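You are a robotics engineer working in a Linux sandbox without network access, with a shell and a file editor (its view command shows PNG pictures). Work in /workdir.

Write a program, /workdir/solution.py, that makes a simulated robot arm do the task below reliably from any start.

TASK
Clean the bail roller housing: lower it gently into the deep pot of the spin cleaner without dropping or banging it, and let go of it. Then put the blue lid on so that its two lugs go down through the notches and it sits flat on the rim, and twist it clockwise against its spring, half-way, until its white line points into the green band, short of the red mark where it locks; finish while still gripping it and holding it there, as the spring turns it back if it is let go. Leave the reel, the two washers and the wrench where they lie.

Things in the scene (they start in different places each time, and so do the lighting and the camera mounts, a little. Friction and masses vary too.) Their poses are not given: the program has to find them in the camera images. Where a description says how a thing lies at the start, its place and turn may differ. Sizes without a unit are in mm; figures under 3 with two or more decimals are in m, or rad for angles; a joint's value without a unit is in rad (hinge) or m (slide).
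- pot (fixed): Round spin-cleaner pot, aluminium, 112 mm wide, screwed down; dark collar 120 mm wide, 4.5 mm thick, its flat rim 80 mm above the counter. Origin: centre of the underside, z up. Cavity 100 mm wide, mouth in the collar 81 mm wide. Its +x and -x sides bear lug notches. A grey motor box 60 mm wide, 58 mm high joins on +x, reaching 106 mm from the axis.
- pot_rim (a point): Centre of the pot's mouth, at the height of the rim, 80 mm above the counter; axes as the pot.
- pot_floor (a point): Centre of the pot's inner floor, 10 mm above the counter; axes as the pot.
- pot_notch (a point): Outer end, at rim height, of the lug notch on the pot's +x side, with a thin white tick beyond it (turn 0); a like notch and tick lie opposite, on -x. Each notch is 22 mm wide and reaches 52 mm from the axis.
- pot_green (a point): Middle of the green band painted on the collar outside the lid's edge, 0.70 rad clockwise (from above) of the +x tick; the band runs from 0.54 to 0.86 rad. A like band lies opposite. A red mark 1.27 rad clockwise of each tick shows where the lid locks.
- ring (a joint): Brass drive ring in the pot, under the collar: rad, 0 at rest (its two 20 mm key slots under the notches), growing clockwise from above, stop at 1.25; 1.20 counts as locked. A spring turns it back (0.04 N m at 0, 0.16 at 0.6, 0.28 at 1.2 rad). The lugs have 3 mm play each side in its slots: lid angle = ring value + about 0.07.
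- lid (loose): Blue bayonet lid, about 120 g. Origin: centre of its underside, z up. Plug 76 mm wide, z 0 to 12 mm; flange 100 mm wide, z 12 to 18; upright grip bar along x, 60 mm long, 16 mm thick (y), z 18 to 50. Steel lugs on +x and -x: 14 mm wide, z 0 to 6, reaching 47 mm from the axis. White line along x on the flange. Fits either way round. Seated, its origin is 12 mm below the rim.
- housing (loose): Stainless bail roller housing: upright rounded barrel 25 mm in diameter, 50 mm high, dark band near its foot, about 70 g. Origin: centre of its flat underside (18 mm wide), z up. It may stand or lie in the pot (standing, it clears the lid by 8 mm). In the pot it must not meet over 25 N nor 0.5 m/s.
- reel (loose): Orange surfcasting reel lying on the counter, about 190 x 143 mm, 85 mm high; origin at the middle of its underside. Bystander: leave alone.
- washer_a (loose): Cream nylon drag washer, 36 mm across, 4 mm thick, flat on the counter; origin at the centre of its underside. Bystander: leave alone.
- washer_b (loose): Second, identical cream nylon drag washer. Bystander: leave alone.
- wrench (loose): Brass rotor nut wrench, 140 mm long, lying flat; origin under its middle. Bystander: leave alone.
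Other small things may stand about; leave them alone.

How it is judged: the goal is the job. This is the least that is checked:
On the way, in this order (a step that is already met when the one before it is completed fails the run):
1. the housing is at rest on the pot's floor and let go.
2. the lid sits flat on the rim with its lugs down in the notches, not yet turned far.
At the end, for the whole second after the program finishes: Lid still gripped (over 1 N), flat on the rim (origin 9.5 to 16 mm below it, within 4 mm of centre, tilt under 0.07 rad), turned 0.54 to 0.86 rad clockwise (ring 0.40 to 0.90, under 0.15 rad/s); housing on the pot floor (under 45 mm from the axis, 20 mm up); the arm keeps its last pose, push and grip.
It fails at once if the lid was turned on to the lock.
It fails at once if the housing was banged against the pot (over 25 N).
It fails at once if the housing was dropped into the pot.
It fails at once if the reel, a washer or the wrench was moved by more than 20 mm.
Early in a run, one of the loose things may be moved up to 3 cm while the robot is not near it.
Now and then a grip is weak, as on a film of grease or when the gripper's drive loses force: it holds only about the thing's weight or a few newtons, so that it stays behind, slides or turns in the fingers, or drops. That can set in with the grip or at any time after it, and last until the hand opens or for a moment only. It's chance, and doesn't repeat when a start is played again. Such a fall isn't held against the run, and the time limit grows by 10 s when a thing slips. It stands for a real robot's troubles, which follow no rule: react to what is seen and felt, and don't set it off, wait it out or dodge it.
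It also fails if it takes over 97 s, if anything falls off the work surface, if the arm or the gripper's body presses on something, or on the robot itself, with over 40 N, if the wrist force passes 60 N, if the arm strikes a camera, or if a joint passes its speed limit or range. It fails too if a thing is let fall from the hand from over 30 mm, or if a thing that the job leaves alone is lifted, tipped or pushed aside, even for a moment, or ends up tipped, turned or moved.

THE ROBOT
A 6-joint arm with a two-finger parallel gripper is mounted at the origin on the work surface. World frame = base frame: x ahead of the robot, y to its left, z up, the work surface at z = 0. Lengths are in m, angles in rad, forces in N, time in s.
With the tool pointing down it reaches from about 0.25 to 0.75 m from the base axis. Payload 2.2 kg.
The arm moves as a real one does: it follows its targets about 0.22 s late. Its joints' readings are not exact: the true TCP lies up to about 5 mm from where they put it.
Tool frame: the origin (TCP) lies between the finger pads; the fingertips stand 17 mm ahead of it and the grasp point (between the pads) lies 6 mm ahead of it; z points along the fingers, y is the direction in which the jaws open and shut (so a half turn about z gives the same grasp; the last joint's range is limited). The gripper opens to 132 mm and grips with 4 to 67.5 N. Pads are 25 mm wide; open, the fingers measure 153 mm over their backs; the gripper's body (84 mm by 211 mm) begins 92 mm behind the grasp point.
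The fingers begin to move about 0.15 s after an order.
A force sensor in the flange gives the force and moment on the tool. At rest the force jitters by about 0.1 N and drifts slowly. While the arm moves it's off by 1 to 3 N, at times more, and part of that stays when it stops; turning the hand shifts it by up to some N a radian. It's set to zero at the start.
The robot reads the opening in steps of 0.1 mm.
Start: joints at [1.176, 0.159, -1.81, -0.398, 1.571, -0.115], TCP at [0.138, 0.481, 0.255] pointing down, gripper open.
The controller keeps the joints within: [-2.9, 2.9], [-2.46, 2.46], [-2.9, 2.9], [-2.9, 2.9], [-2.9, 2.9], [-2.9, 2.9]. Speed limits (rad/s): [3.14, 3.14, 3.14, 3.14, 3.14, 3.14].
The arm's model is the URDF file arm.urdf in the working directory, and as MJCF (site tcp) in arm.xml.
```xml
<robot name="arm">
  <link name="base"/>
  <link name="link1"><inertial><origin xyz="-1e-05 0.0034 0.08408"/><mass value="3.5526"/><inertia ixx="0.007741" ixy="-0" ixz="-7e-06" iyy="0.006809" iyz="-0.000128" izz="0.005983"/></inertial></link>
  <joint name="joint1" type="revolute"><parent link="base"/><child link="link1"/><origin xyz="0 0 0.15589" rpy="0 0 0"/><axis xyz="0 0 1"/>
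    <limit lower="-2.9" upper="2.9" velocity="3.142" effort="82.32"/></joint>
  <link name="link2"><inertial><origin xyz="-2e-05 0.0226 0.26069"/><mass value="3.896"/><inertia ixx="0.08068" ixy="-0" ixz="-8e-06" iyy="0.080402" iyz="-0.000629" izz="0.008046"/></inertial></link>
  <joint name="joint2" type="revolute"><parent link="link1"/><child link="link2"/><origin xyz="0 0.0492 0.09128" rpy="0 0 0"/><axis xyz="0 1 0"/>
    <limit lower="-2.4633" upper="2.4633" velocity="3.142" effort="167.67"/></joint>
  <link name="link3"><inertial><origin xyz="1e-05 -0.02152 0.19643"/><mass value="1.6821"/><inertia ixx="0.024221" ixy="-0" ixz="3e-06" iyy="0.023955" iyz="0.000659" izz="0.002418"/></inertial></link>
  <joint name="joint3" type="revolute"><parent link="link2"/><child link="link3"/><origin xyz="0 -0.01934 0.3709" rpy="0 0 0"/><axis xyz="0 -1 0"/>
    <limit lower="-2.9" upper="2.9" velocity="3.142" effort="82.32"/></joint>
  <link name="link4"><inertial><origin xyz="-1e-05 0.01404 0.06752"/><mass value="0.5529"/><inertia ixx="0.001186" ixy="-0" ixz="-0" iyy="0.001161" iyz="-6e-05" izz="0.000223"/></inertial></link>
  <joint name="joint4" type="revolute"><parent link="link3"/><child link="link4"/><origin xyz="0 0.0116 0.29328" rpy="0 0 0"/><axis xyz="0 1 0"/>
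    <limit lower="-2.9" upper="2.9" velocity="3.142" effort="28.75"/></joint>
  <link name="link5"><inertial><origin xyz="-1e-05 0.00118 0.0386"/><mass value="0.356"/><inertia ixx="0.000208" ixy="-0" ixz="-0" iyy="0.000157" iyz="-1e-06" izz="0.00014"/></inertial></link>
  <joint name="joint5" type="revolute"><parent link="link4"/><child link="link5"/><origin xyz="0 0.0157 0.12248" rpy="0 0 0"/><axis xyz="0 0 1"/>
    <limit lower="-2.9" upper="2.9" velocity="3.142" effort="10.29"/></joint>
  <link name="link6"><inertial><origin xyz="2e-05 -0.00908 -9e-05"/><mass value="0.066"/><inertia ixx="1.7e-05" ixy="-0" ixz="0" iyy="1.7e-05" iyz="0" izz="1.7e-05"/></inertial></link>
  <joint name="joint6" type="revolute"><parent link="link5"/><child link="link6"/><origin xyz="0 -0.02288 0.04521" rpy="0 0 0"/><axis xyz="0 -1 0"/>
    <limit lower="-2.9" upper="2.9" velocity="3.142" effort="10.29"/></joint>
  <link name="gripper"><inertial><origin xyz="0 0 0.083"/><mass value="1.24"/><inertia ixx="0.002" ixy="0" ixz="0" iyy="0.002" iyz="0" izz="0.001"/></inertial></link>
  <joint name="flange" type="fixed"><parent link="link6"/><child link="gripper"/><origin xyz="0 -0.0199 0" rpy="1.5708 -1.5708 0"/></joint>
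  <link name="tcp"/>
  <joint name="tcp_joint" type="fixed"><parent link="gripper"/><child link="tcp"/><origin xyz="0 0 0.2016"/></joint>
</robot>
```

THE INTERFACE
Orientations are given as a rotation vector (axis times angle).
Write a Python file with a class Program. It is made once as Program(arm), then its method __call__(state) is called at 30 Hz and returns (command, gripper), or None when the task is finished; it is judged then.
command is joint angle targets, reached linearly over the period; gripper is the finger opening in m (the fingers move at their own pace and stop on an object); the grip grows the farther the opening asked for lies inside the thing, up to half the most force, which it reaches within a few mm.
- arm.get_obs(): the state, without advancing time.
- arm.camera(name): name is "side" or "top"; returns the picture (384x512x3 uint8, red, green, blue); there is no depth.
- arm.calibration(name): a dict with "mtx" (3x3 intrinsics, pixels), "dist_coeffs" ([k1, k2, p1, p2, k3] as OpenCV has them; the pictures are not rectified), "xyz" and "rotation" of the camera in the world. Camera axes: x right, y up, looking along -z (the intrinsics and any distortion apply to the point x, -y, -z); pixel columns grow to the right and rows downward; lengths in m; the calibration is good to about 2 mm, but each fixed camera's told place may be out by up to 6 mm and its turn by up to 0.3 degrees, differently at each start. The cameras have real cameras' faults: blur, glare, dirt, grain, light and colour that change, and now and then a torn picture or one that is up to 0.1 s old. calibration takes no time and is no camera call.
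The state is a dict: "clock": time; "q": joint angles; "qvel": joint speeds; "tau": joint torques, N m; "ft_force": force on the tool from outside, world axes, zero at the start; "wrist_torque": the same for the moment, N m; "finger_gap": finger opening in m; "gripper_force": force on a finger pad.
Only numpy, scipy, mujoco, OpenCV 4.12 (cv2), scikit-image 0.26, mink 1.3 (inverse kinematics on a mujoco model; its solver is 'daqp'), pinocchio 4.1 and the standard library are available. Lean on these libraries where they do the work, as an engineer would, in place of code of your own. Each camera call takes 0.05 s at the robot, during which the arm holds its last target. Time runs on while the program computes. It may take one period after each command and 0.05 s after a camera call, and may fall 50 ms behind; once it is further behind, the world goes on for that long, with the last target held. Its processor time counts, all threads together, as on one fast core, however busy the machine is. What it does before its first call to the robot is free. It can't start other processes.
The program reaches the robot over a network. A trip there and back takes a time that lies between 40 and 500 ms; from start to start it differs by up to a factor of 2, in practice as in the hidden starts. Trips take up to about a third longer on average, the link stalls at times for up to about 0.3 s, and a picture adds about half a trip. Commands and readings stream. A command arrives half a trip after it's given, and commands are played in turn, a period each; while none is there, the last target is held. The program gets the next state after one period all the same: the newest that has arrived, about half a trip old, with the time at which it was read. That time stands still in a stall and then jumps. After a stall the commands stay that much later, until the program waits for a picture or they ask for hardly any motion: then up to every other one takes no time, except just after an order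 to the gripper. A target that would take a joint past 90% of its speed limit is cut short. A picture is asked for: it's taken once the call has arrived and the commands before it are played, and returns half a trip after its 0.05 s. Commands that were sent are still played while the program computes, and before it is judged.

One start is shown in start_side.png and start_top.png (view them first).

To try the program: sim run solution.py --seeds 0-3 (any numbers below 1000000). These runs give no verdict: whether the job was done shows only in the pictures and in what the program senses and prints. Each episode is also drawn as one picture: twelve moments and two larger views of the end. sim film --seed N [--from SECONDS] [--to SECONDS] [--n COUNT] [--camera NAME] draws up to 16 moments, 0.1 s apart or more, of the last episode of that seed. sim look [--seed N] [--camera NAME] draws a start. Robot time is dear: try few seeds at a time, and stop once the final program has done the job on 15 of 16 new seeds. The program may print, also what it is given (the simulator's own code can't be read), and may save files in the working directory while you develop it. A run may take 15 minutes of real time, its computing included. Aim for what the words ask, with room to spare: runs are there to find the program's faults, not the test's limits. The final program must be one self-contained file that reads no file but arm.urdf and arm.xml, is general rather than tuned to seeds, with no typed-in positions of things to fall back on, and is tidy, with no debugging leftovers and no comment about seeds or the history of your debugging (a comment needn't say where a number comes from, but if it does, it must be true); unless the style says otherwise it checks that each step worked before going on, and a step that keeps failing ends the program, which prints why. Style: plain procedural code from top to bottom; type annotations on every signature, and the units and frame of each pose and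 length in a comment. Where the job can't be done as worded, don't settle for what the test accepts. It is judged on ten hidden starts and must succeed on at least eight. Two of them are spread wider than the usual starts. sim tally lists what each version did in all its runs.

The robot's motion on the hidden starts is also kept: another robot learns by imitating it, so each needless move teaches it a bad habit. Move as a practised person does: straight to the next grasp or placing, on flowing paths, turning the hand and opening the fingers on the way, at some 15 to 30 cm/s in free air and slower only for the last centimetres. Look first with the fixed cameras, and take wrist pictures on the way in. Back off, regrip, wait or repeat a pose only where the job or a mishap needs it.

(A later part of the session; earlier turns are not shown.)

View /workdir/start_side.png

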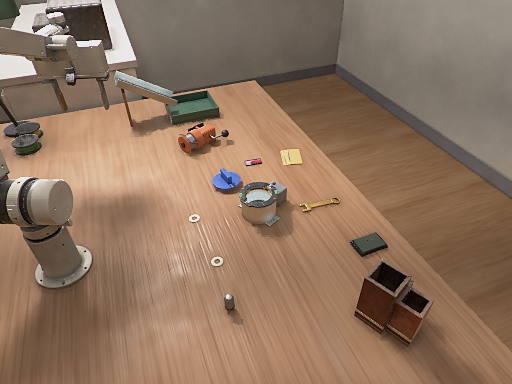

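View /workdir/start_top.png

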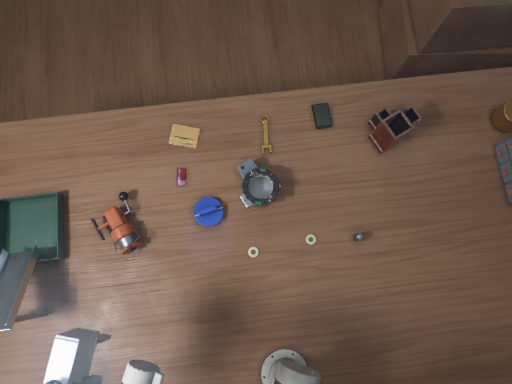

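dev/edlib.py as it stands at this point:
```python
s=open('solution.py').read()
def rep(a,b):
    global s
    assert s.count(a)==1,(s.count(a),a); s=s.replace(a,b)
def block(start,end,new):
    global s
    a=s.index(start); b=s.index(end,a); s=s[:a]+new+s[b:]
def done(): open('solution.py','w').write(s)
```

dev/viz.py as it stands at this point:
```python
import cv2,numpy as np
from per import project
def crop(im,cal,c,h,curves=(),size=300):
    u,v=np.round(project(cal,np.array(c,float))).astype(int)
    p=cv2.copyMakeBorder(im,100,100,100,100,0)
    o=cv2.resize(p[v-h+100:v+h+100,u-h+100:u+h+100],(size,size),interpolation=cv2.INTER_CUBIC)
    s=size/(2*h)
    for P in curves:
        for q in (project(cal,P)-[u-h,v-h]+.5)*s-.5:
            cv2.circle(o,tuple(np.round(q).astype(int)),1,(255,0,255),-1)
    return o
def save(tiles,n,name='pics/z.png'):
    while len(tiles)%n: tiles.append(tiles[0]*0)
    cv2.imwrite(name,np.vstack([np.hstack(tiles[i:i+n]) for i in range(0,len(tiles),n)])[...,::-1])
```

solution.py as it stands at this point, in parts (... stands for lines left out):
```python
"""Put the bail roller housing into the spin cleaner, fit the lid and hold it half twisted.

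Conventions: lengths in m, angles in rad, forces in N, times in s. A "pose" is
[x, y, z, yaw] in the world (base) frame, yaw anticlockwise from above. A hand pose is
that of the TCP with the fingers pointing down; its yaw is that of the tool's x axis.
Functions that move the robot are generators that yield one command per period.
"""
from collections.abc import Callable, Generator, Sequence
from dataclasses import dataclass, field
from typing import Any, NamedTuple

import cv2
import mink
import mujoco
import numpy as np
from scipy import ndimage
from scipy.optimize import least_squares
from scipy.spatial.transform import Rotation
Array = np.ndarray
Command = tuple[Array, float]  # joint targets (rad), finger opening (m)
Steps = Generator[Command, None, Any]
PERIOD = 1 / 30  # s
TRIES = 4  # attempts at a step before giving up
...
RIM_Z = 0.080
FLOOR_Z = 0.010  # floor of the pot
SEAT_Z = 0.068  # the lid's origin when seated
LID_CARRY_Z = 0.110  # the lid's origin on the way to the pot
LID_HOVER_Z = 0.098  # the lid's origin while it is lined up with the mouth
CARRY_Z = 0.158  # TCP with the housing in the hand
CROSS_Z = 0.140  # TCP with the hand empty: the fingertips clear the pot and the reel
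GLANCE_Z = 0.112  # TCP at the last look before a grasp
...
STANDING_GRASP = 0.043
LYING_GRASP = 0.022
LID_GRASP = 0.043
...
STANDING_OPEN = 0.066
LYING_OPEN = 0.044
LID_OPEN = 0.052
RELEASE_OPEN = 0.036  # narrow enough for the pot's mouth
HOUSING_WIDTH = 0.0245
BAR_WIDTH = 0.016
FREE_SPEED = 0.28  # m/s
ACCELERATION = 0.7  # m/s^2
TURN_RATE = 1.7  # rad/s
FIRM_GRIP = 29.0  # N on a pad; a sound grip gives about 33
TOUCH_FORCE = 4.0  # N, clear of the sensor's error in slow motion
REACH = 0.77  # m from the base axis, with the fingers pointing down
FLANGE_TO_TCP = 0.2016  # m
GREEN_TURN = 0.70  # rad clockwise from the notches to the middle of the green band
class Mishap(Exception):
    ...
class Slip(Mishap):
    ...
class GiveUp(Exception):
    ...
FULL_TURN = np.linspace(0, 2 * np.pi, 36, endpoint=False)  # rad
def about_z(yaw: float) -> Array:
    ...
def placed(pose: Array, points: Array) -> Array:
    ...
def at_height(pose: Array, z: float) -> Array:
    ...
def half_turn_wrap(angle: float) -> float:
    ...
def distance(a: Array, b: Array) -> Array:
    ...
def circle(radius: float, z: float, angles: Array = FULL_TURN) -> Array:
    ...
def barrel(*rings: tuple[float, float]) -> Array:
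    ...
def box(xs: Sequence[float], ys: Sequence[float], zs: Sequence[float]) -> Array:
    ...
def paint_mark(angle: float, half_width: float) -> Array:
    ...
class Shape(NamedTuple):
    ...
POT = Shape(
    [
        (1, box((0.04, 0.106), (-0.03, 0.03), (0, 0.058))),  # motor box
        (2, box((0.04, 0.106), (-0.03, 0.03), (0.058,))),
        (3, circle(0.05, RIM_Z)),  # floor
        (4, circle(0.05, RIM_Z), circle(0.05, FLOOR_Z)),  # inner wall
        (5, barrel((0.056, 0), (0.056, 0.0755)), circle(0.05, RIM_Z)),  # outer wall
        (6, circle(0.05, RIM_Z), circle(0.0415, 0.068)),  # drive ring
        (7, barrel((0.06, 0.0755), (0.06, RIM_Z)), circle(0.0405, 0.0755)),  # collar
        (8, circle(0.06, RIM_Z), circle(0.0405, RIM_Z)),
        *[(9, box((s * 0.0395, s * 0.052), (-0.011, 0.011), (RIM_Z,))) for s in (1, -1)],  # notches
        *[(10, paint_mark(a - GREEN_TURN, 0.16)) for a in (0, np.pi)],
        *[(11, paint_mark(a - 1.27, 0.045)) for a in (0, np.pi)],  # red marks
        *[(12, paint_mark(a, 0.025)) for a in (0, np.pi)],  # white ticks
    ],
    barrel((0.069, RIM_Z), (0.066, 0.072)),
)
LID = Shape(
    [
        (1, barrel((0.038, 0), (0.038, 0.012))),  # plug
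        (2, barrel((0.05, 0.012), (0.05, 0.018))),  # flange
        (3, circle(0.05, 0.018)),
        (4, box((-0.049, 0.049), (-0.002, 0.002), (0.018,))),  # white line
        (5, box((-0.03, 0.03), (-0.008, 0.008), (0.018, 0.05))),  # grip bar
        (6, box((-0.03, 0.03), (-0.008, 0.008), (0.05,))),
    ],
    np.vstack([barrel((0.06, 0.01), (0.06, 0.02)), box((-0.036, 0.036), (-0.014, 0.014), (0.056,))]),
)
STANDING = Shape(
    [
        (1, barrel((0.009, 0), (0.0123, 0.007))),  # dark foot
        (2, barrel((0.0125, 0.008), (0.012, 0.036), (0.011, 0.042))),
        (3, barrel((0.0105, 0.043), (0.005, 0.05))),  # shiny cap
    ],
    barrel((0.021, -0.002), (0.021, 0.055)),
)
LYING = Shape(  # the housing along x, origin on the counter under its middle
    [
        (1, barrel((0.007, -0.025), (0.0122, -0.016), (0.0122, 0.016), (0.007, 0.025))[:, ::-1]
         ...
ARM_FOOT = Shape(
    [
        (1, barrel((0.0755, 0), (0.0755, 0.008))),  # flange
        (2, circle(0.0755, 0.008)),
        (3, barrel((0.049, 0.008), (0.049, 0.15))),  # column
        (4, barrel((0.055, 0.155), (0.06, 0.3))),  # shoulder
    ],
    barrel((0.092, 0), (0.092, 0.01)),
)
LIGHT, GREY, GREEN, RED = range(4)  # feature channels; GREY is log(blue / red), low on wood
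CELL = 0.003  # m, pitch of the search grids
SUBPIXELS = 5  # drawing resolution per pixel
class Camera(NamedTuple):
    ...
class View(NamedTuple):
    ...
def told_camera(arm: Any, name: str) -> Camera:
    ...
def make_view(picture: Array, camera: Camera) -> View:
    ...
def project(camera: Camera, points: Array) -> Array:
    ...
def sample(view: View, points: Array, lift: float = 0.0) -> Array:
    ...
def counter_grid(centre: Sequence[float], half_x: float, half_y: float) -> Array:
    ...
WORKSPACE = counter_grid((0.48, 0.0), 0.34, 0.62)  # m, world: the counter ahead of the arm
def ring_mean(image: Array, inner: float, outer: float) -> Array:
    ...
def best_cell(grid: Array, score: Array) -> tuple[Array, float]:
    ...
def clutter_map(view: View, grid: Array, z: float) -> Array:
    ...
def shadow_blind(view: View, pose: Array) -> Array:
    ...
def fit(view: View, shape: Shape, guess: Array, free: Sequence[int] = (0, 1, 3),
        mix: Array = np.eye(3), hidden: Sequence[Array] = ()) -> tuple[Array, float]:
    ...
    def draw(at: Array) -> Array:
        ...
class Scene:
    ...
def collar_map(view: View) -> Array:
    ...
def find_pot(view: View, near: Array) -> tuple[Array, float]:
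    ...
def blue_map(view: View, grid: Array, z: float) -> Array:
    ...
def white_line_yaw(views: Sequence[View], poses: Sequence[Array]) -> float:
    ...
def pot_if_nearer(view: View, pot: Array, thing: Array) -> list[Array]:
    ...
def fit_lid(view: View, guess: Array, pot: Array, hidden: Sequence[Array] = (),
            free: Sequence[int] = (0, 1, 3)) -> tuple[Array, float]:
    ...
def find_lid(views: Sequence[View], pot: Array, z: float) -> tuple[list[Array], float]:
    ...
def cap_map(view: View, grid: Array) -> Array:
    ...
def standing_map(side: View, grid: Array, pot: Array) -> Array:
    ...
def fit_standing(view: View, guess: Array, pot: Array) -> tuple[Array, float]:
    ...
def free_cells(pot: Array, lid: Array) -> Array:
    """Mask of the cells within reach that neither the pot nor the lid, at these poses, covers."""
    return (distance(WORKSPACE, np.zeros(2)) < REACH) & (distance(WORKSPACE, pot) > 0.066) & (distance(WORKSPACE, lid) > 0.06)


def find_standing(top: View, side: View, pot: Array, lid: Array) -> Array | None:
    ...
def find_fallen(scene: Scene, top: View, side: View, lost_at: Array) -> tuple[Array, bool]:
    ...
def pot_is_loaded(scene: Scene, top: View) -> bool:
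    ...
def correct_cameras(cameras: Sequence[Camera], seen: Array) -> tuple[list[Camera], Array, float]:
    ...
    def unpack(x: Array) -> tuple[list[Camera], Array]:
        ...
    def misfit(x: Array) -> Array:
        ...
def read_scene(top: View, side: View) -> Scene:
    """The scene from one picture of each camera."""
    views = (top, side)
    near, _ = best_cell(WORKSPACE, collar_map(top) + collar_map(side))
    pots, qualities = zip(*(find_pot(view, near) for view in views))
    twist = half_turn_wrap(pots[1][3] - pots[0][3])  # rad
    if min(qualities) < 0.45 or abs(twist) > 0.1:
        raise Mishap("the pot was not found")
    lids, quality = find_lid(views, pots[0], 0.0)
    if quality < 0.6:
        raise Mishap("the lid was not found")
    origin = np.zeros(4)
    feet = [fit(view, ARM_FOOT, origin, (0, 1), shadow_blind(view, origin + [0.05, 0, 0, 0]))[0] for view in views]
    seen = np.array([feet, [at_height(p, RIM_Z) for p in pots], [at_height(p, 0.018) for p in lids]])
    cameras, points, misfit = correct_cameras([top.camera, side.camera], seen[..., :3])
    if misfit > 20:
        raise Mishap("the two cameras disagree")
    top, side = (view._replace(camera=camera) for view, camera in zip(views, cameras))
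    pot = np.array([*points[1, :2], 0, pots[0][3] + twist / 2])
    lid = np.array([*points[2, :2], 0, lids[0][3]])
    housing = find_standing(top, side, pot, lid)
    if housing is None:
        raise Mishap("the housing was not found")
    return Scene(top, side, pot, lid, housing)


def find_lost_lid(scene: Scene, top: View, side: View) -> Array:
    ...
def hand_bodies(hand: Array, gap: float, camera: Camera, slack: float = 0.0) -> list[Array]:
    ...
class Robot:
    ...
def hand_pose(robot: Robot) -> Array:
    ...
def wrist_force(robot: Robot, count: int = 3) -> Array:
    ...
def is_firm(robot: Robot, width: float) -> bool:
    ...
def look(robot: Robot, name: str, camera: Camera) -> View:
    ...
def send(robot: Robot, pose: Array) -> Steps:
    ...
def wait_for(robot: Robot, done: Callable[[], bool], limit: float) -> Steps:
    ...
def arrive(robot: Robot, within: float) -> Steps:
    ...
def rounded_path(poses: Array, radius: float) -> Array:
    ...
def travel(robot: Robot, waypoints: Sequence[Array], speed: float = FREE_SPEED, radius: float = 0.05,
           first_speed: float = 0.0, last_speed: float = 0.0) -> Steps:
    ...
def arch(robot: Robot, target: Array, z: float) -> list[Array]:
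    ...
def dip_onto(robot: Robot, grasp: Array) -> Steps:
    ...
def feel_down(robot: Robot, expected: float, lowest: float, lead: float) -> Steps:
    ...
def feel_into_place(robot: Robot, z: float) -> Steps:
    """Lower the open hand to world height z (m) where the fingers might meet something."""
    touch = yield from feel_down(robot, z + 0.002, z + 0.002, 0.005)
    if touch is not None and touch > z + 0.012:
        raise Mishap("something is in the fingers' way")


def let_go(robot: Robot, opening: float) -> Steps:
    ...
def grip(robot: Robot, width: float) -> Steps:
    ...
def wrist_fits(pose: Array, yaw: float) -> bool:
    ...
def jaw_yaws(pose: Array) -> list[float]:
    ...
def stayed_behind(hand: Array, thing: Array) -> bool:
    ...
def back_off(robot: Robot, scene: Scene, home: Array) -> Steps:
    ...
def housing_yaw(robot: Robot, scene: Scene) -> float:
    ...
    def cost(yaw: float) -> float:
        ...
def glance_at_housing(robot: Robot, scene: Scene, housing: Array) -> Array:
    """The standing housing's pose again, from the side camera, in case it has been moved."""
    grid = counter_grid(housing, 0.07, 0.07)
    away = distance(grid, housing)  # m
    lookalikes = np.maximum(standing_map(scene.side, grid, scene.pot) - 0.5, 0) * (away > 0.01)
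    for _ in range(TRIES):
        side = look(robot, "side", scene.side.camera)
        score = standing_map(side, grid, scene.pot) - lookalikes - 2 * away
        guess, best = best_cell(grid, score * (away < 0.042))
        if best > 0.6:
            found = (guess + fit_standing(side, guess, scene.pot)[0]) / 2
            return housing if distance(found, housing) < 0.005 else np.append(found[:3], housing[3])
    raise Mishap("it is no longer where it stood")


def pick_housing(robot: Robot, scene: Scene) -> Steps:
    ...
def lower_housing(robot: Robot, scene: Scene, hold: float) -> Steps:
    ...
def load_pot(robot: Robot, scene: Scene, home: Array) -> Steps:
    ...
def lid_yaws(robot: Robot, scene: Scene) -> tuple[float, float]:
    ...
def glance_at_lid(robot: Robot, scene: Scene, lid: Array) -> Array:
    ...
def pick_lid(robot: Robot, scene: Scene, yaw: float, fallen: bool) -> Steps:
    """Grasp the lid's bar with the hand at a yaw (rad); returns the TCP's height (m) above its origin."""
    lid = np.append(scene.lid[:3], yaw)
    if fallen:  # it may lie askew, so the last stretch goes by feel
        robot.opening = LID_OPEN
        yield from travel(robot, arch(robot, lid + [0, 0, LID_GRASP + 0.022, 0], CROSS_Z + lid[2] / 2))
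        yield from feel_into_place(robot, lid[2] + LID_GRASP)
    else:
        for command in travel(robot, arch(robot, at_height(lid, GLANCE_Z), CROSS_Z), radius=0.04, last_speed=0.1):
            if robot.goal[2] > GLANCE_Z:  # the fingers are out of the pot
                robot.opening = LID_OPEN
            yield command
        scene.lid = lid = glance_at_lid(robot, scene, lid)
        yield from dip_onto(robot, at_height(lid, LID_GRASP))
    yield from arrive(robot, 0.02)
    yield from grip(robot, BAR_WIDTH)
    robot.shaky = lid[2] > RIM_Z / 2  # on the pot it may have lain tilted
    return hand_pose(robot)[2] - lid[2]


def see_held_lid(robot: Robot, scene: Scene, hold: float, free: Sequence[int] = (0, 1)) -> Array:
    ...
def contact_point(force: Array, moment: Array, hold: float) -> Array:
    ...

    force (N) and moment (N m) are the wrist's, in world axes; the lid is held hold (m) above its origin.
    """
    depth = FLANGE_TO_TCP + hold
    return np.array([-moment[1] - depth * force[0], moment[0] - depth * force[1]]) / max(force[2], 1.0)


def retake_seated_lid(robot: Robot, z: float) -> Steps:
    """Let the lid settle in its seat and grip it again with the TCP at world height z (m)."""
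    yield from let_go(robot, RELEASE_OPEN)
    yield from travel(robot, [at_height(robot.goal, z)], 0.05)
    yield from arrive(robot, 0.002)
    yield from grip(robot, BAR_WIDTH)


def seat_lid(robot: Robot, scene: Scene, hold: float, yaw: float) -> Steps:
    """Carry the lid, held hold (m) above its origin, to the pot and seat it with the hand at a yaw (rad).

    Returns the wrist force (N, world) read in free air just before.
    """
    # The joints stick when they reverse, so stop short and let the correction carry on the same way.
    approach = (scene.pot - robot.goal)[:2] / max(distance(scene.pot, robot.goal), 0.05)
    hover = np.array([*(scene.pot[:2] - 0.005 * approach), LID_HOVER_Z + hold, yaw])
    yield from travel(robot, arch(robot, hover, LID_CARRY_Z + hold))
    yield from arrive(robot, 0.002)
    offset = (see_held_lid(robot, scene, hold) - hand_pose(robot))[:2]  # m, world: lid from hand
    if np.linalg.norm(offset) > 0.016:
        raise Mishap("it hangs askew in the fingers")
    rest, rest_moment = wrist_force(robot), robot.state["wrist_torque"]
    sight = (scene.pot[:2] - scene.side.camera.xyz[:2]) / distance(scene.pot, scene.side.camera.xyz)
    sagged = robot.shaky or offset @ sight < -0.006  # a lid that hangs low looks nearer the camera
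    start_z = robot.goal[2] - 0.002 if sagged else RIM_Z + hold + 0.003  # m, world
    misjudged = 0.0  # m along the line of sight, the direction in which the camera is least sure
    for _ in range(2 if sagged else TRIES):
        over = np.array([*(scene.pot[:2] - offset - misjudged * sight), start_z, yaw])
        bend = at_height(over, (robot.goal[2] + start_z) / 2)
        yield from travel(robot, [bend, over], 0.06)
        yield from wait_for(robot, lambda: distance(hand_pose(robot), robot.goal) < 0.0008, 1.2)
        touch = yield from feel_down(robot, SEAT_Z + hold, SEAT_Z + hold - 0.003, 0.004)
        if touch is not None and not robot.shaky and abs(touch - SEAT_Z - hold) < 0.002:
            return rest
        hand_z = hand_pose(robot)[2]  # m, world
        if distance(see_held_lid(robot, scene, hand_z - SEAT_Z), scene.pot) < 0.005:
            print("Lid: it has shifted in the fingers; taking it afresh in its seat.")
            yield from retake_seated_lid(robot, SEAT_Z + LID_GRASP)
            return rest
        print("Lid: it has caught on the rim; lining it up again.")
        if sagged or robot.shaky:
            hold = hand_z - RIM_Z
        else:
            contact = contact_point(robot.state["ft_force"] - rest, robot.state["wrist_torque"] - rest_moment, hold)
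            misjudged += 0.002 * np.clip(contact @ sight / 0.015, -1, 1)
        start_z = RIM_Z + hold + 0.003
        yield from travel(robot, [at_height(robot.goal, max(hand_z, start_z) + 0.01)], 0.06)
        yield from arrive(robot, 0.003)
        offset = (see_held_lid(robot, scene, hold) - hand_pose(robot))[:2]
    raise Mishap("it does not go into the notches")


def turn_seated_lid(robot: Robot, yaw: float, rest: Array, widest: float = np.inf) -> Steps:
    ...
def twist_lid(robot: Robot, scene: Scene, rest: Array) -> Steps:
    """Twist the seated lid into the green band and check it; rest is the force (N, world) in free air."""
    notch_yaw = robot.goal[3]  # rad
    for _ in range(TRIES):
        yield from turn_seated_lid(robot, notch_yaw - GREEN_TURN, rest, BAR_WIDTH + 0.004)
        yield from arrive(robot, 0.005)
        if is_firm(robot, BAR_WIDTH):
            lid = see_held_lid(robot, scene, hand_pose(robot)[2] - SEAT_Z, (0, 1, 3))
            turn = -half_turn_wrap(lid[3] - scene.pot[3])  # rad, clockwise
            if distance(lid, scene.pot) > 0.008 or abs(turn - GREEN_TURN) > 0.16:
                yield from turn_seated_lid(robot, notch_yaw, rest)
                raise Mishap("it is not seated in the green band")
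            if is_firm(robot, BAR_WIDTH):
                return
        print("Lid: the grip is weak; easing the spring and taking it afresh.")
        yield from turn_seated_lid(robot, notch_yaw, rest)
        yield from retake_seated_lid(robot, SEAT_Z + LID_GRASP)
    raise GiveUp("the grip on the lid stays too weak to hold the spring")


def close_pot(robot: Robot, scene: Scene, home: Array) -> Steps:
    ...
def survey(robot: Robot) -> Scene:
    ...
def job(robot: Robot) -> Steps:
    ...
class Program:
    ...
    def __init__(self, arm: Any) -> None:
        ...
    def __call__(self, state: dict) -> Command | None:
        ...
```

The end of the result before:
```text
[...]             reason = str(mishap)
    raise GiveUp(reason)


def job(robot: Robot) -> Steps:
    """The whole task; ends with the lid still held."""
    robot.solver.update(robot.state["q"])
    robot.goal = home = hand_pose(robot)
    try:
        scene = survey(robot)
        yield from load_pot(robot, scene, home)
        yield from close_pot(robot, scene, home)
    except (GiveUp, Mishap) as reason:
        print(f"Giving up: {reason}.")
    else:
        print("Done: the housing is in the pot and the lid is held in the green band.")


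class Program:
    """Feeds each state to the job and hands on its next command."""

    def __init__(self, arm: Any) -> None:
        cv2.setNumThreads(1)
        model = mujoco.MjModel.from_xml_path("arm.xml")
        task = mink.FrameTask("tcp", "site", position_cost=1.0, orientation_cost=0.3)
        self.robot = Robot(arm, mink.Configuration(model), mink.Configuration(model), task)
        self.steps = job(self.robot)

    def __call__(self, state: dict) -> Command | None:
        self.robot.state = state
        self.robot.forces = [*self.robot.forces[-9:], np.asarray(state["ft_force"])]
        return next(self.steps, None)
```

```bash
cd /workdir; cat > dev/ed6.py <<'E'
from edlib import *
rep('''    return (distance(WORKSPACE, np.zeros(2)) < REACH) & (distance(WORKSPACE, pot) > 0.066) & (distance(WORKSPACE, lid) > 0.06)''','''    in_reach = distance(WORKSPACE, np.zeros(2)) < REACH
    return in_reach & (distance(WORKSPACE, pot) > 0.066) & (distance(WORKSPACE, lid) > 0.06)''')
rep('''        score = standing_map(side, grid, scene.pot) - lookalikes - 2 * away
        guess, best = best_cell(grid, score * (away < 0.042))
        if best > 0.6:
''','''        score = standing_map(side, grid, scene.pot)
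        rough, best = best_cell(grid, (score - lookalikes - 2 * away) * (away < 0.042))
        if best > 0.6:
            guess, _ = best_cell(grid, score * (distance(grid, rough) < 0.007))
''')
rep("if robot.goal[2] > GLANCE_Z:","if robot.goal[2] > CROSS_Z - 0.01:")
rep("min(qualities) < 0.45","min(qualities) < 0.3")
rep('''    sight = (scene.pot[:2] - scene.side.camera.xyz[:2]) / distance(scene.pot, scene.side.camera.xyz)
''','''    eye = scene.side.camera.xyz  # m, world
    sight = (scene.pot[:2] - eye[:2]) / distance(scene.pot, eye)
''')
rep("    rest, rest_moment = wrist_force(robot), robot.state[\"wrist_torque\"]\n","    rest, rest_moment = wrist_force(robot), robot.state[\"wrist_torque\"]  # N and N m, world\n")
rep('''def retake_seated_lid(robot: Robot, z: float) -> Steps:
    """Let the lid settle in its seat and grip it again with the TCP at world height z (m)."""''','''def retake_seated_lid(robot: Robot) -> Steps:
    """Let the lid settle in its seat and grip it again at the proper height."""''')
rep("[at_height(robot.goal, z)], 0.05)","[at_height(robot.goal, SEAT_Z + LID_GRASP)], 0.05)")
import edlib; edlib.s=edlib.s.replace("retake_seated_lid(robot, SEAT_Z + LID_GRASP)","retake_seated_lid(robot)")
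rep('''    """Lower the open hand to world height z (m) where the fingers might meet something."""
''','''    """Lower the open hand to world height z (m) where the fingers might meet something."""
''')
rep('''Functions that move the robot are''','''Bare numbers next to a pose or a height are in these same units and frame.
Functions that move the robot are''')
done()
E
PYTHONPATH=dev python dev/ed6.py; python -m pyflakes solution.py 2>&1 | head -3; sim run solution.py --seeds 200-207
```

```text
seed 200: ran (21.22 s, 0.4 s of it while the program computed)
  peaks (forces smoothed over 0.04 s; joint_speed as a share of its limit): {'wrist_N': 9.52, 'joint_speed': 0.45}
  printed:
    Done: the housing is in the pot and the lid is held in the green band.
seed 201: ran (21.06 s, 0.35 s of it while the program computed)
  peaks (forces smoothed over 0.04 s; joint_speed as a share of its limit): {'wrist_N': 7.2, 'joint_speed': 0.49}
  printed:
    Done: the housing is in the pot and the lid is held in the green band.
seed 202: ran (20.42 s, 0.41 s of it while the program computed)
  peaks (forces smoothed over 0.04 s; joint_speed as a share of its limit): {'wrist_N': 11.66, 'joint_speed': 0.24}
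  printed:
    Done: the housing is in the pot and the lid is held in the green band.
seed 203: ran (22.32 s, 0.36 s of it while the program computed)
  peaks (forces smoothed over 0.04 s; joint_speed as a share of its limit): {'wrist_N': 19.34, 'joint_speed': 0.42}
  printed:
    Done: the housing is in the pot and the lid is held in the green band.
seed 204: ran (22.77 s, 0.35 s of it while the program computed)
  peaks (forces smoothed over 0.04 s; joint_speed as a share of its limit): {'wrist_N': 10.91, 'joint_speed': 0.24}
  printed:
    Done: the housing is in the pot and the lid is held in the green band.
seed 205: ran (25.23 s, 0.37 s of it while the program computed)
  peaks (forces smoothed over 0.04 s; joint_speed as a share of its limit): {'wrist_N': 12.59, 'joint_speed': 0.53}
  printed:
    Lid: it slipped out of the hand.
    Done: the housing is in the pot and the lid is held in the green band.
seed 206: ran (21.24 s, 0.31 s of it while the program computed)
  peaks (forces smoothed over 0.04 s; joint_speed as a share of its limit): {'wrist_N': 8.12, 'joint_speed': 0.54}
  printed:
    Done: the housing is in the pot and the lid is held in the green band.
seed 207: ran (19.98 s, 0.47 s of it while the program computed)
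  peaks (forces smoothed over 0.04 s; joint_speed as a share of its limit): {'wrist_N': 11.2, 'joint_speed': 0.36}
  printed:
    Done: the housing is in the pot and the lid is held in the green band.
seed 200 drawn, picture: /workdir/pics/film_83_200.png
seed 201 drawn, picture: /workdir/pics/film_83_201.png
seed 202 drawn, picture: /workdir/pics/film_83_202.png
seed 203 drawn, picture: /workdir/pics/film_83_203.png
seed 204 drawn, picture: /workdir/pics/film_83_204.png
seed 205 drawn, picture: /workdir/pics/film_83_205.png
seed 206 drawn, picture: /workdir/pics/film_83_206.png
seed 207 drawn, picture: /workdir/pics/film_83_207.png
8 run
```

```bash
cd /workdir; sim run solution.py --seeds 208-215 | grep -v drawn; cat > dev/ends.py <<'E'
import sys,cv2,numpy as np,glob
T=[]
for s in sys.argv[1:]:
    f=sorted(glob.glob(f'pics/film_*_{s}.png'),key=lambda x:int(x.split('_')[1]))[-1];im=cv2.imread(f)[675:,600:]
    b=cv2.GaussianBlur(im[...,0].astype(np.float32)-im[...,2],(0,0),7)[150:350,220:420];v,u=np.unravel_index(b.argmax(),b.shape);u+=220;v+=150
    o=cv2.resize(im[v-34:v+40,u-42:u+42],None,fx=5.5,fy=5.5,interpolation=cv2.INTER_CUBIC);cv2.putText(o,s,(5,25),0,.8,(255,255,255),2);T.append(o)
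while len(T)%4:T.append(T[0]*0)
cv2.imwrite('pics/z.png',np.vstack([np.hstack(T[i:i+4]) for i in range(0,len(T),4)]))
E
python dev/ends.py $(seq 200 215)
```

View /workdir/pics/z.png

View /workdir/pics/film_83_205.png

```text
seed 208: ran (19.98 s, 0.39 s of it while the program computed)
  peaks (forces smoothed over 0.04 s; joint_speed as a share of its limit): {'wrist_N': 18.07, 'joint_speed': 0.53}
  printed:
    Done: the housing is in the pot and the lid is held in the green band.
seed 209: ran (20.65 s, 0.25 s of it while the program computed)
  peaks (forces smoothed over 0.04 s; joint_speed as a share of its limit): {'wrist_N': 8.02, 'joint_speed': 0.39}
  printed:
    Done: the housing is in the pot and the lid is held in the green band.
seed 210: ran (20.9 s, 0.35 s of it while the program computed)
  peaks (forces smoothed over 0.04 s; joint_speed as a share of its limit): {'wrist_N': 7.66, 'joint_speed': 0.32}
  printed:
    Done: the housing is in the pot and the lid is held in the green band.
seed 211: ran (28.9 s, 0.43 s of it while the program computed)
  peaks (forces smoothed over 0.04 s; joint_speed as a share of its limit): {'wrist_N': 23.5, 'joint_speed': 0.37}
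  printed:
    Lid: it has caught on the rim; lining it up again.
    Lid: it has caught on the rim; lining it up again.
    Done: the housing is in the pot and the lid is held in the green band.
seed 212: ran (29.27 s, 0.58 s of it while the program computed)
  peaks (forces smoothed over 0.04 s; joint_speed as a share of its limit): {'wrist_N': 11.66, 'joint_speed': 0.26}
  printed:
    Lid: it has caught on the rim; lining it up again.
    Lid: it has shifted in the fingers; taking it afresh in its seat.
    Lid: the grip is weak; easing the spring and taking it afresh.
    Done: the housing is in the pot and the lid is held in the green band.
seed 213: ran (26.94 s, 0.5 s of it while the program computed)
  peaks (forces smoothed over 0.04 s; joint_speed as a share of its limit): {'wrist_N': 8.17, 'joint_speed': 0.27}
  printed:
    Lid: it has shifted in the fingers; taking it afresh in its seat.
    Done: the housing is in the pot and the lid is held in the green band.
seed 214: ran (25.71 s, 0.38 s of it while the program computed)
  peaks (forces smoothed over 0.04 s; joint_speed as a share of its limit): {'wrist_N': 10.27, 'joint_speed': 0.45}
  printed:
    Done: the housing is in the pot and the lid is held in the green band.
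seed 215: ran (22.26 s, 0.44 s of it while the program computed)
  peaks (forces smoothed over 0.04 s; joint_speed as a share of its limit): {'wrist_N': 11.2, 'joint_speed': 0.31}
  printed:
    Done: the housing is in the pot and the lid is held in the green band.
8 run
```

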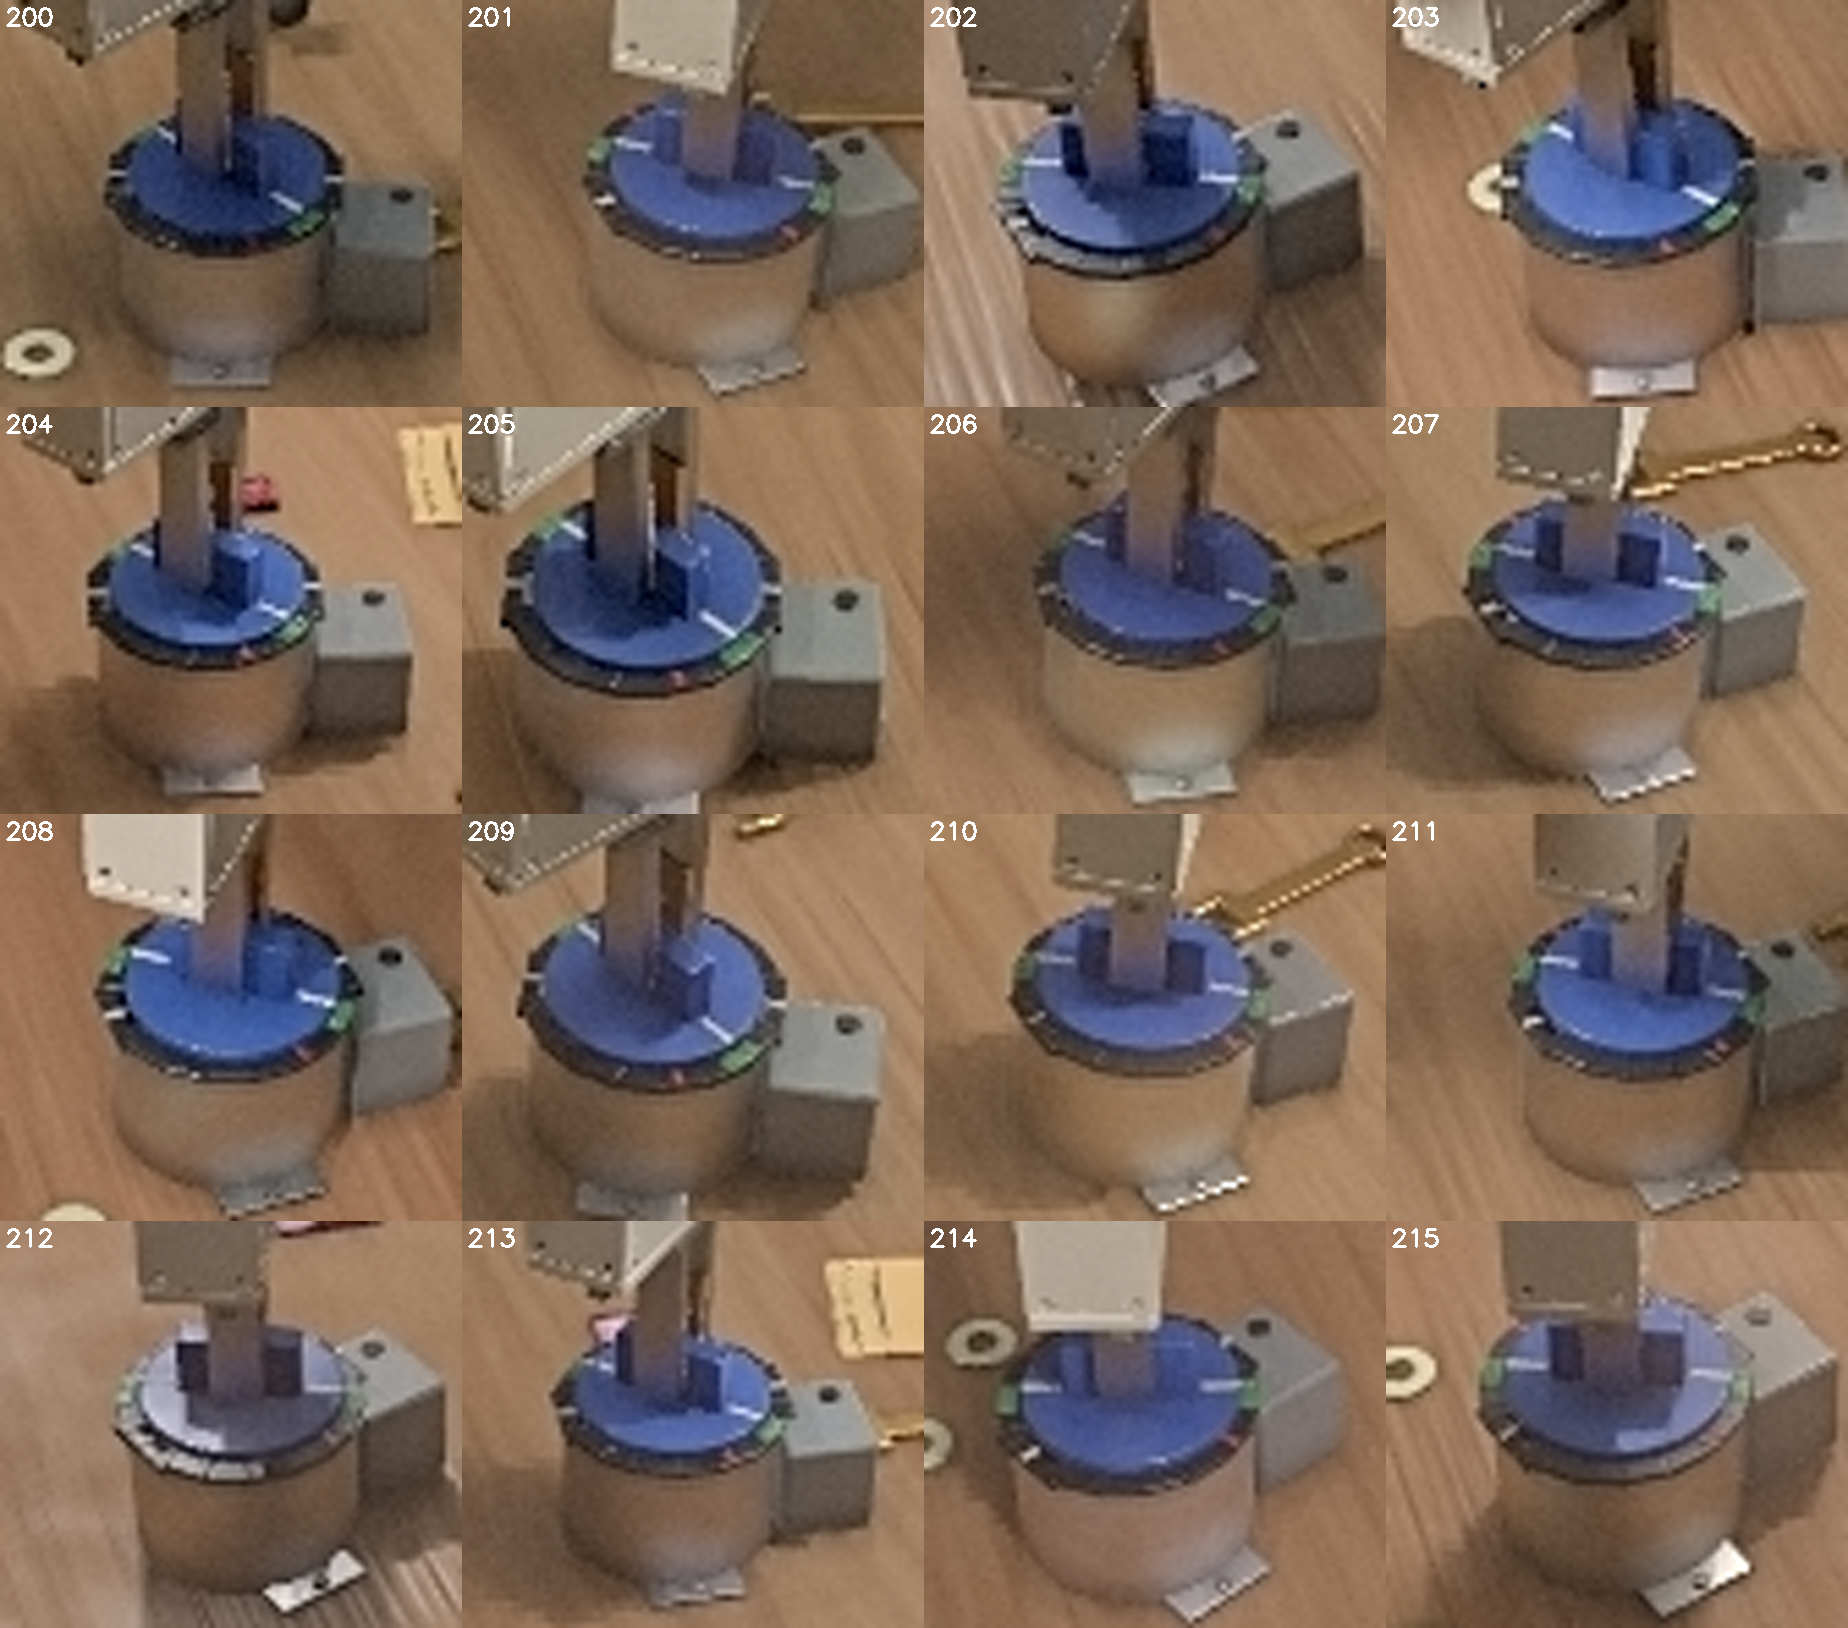

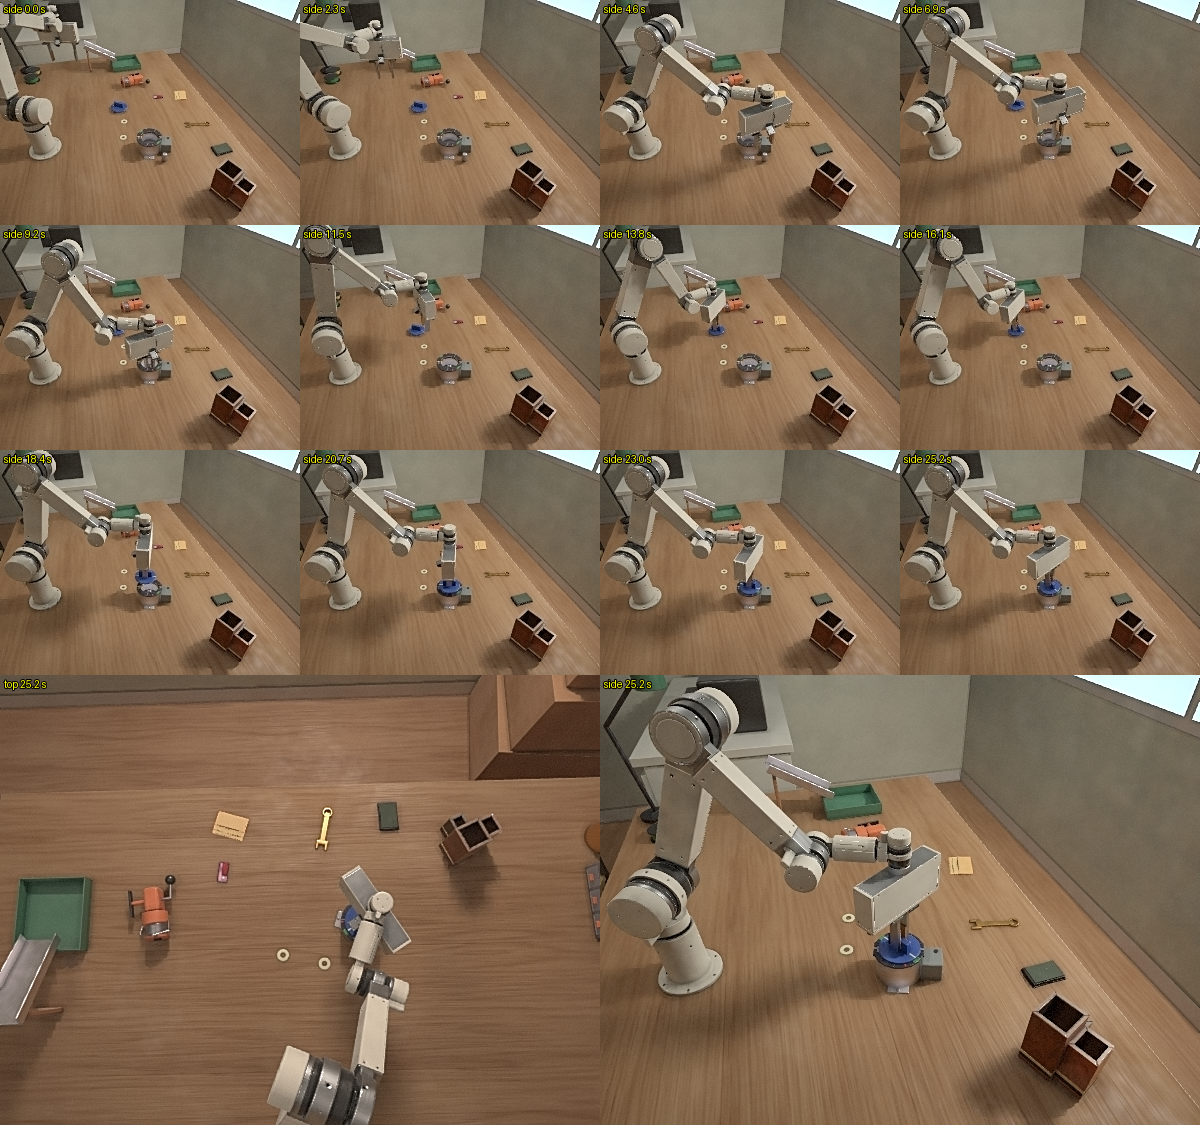

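```bash
cd /workdir; python - <<'E'
import cv2,numpy as np,glob
T=[]
for s in range(200,216):
    im=cv2.imread(glob.glob(f'pics/film_*_{s}.png')[0])
    a,b=im[55:215,85:265],im[505:665,985:1165]
    o=cv2.resize(np.hstack([a,b]),None,fx=1.5,fy=1.5,interpolation=cv2.INTER_CUBIC);cv2.putText(o,str(s),(3,232),0,.6,(255,255,255),2);T.append(o)
cv2.imwrite('pics/z.png',np.vstack([np.hstack(T[i:i+4]) for i in range(0,16,4)]))
import ast
t=ast.parse(open('solution.py').read())
print([f.name for f in ast.walk(t) if isinstance(f,ast.FunctionDef) and (f.returns is None or any(a.annotation is None and a.arg!='self' for a in f.args.args))])
src=open('solution.py').read()
print([n for n in [x.name for x in t.body if isinstance(x,(ast.FunctionDef,ast.ClassDef))]+[x.targets[0].id for x in t.body if isinstance(x,ast.Assign) and isinstance(x.targets[0],ast.Name)] if src.count(n)<2])
E
rm -f exp?.py; sim tally | tail -8; wc -l solution.py
```

View /workdir/pics/z.png

```text
[]
['Program']
version 2, exp1.py: 2 runs, on seeds 2-3; peak wrist force 15 N, highest fall 0 mm, largest shift of a thing to be left alone 0 mm
version 3, exp2.py: 3 runs, on seeds 4-6; peak wrist force 60 N, highest fall 90 mm, largest shift of a thing to be left alone 0 mm
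version 4, exp3.py: 4 runs, on seeds 0-3; peak wrist force 46 N, highest fall 0 mm, largest shift of a thing to be left alone 0 mm
version 5, exp3.py: 6 runs, on seeds 4-9; peak wrist force 27 N, highest fall 0 mm, largest shift of a thing to be left alone 0 mm
version 6, exp4.py: 8 runs, on seeds 0-7; peak wrist force 49 N, highest fall 87 mm, largest shift of a thing to be left alone 0 mm
version 7, dev/grab.py: 36 runs, on seeds 100-135; peak wrist force 0 N, highest fall 0 mm, largest shift of a thing to be left alone 0 mm
version 8, exp4.py: 4 runs, on seeds 1,3,6,8; peak wrist force 21 N, highest fall 80 mm, largest shift of a thing to be left alone 0 mm
version 9, solution.py as it stands: 16 runs, on seeds 200-215; peak wrist force 24 N, highest fall 0 mm, largest shift of a thing to be left alone 0 mm
1069 solution.py
```

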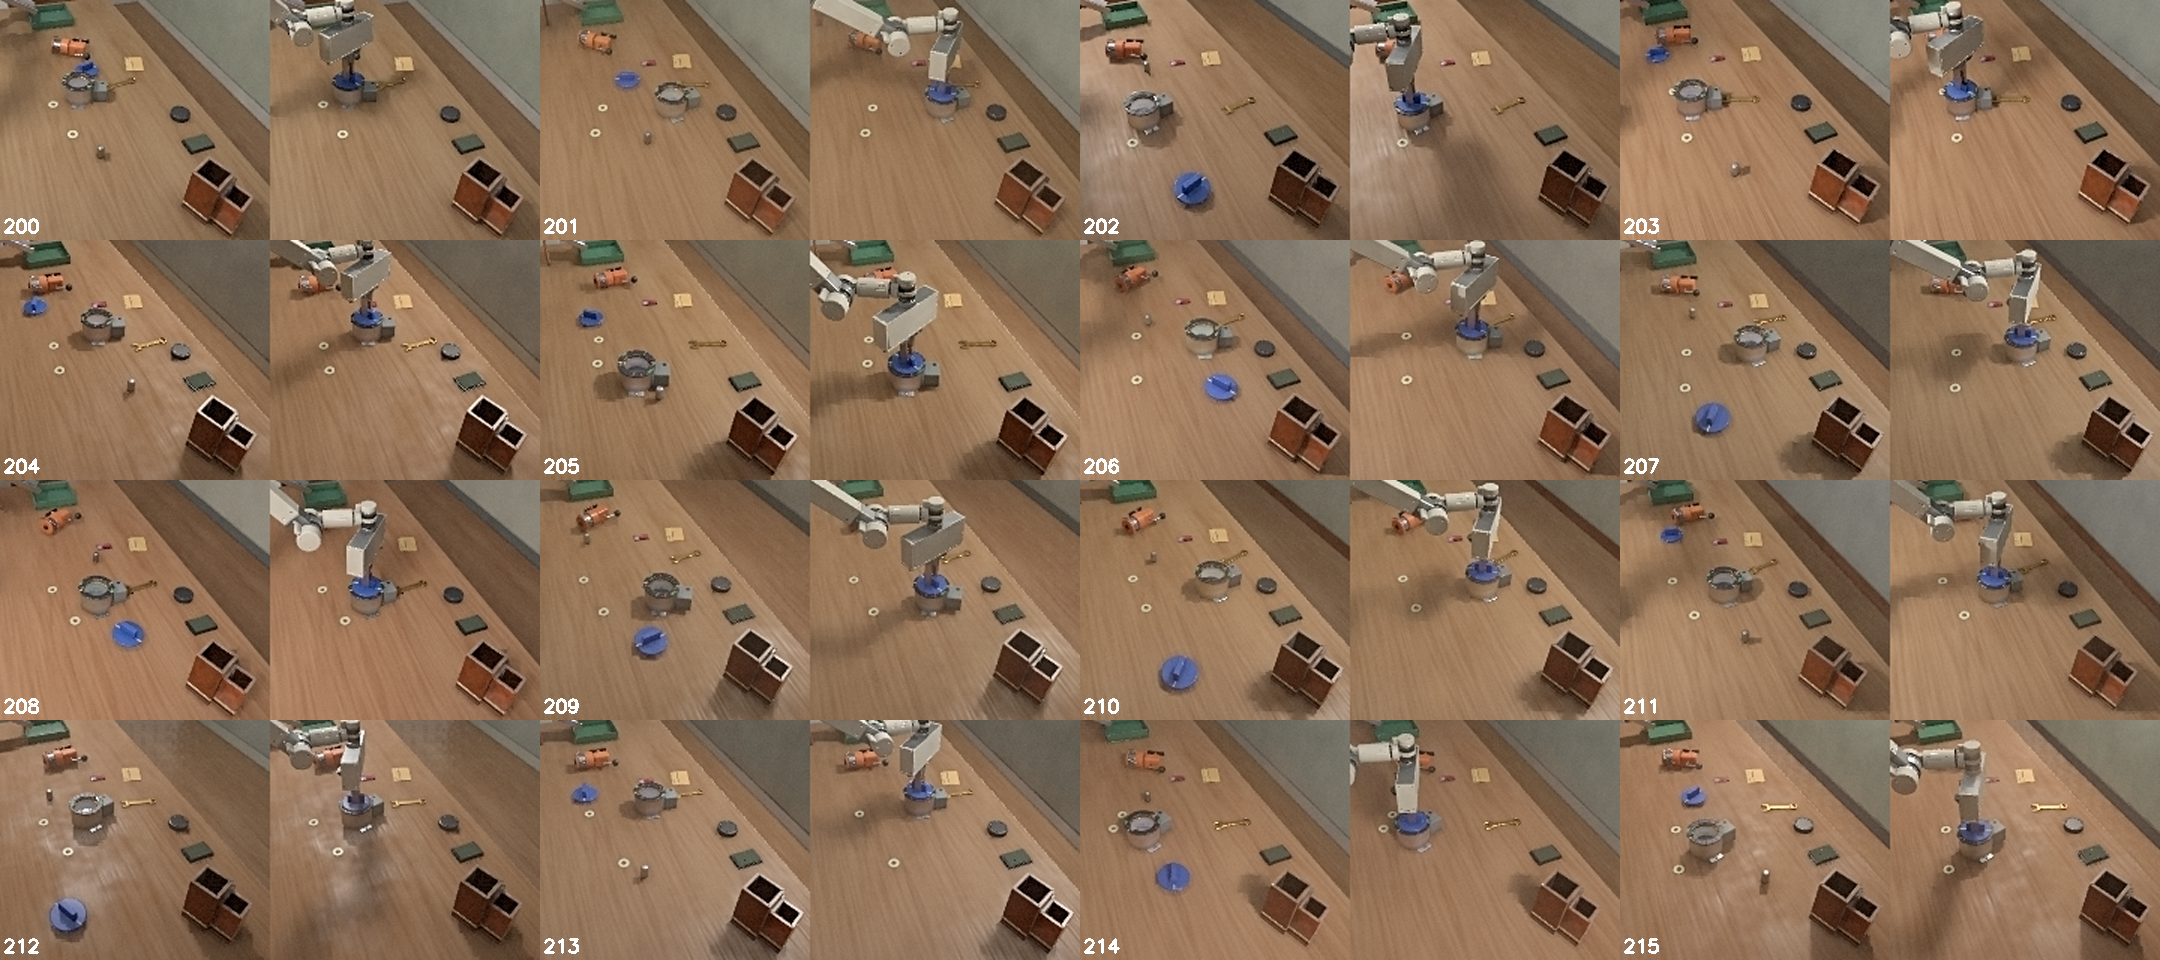

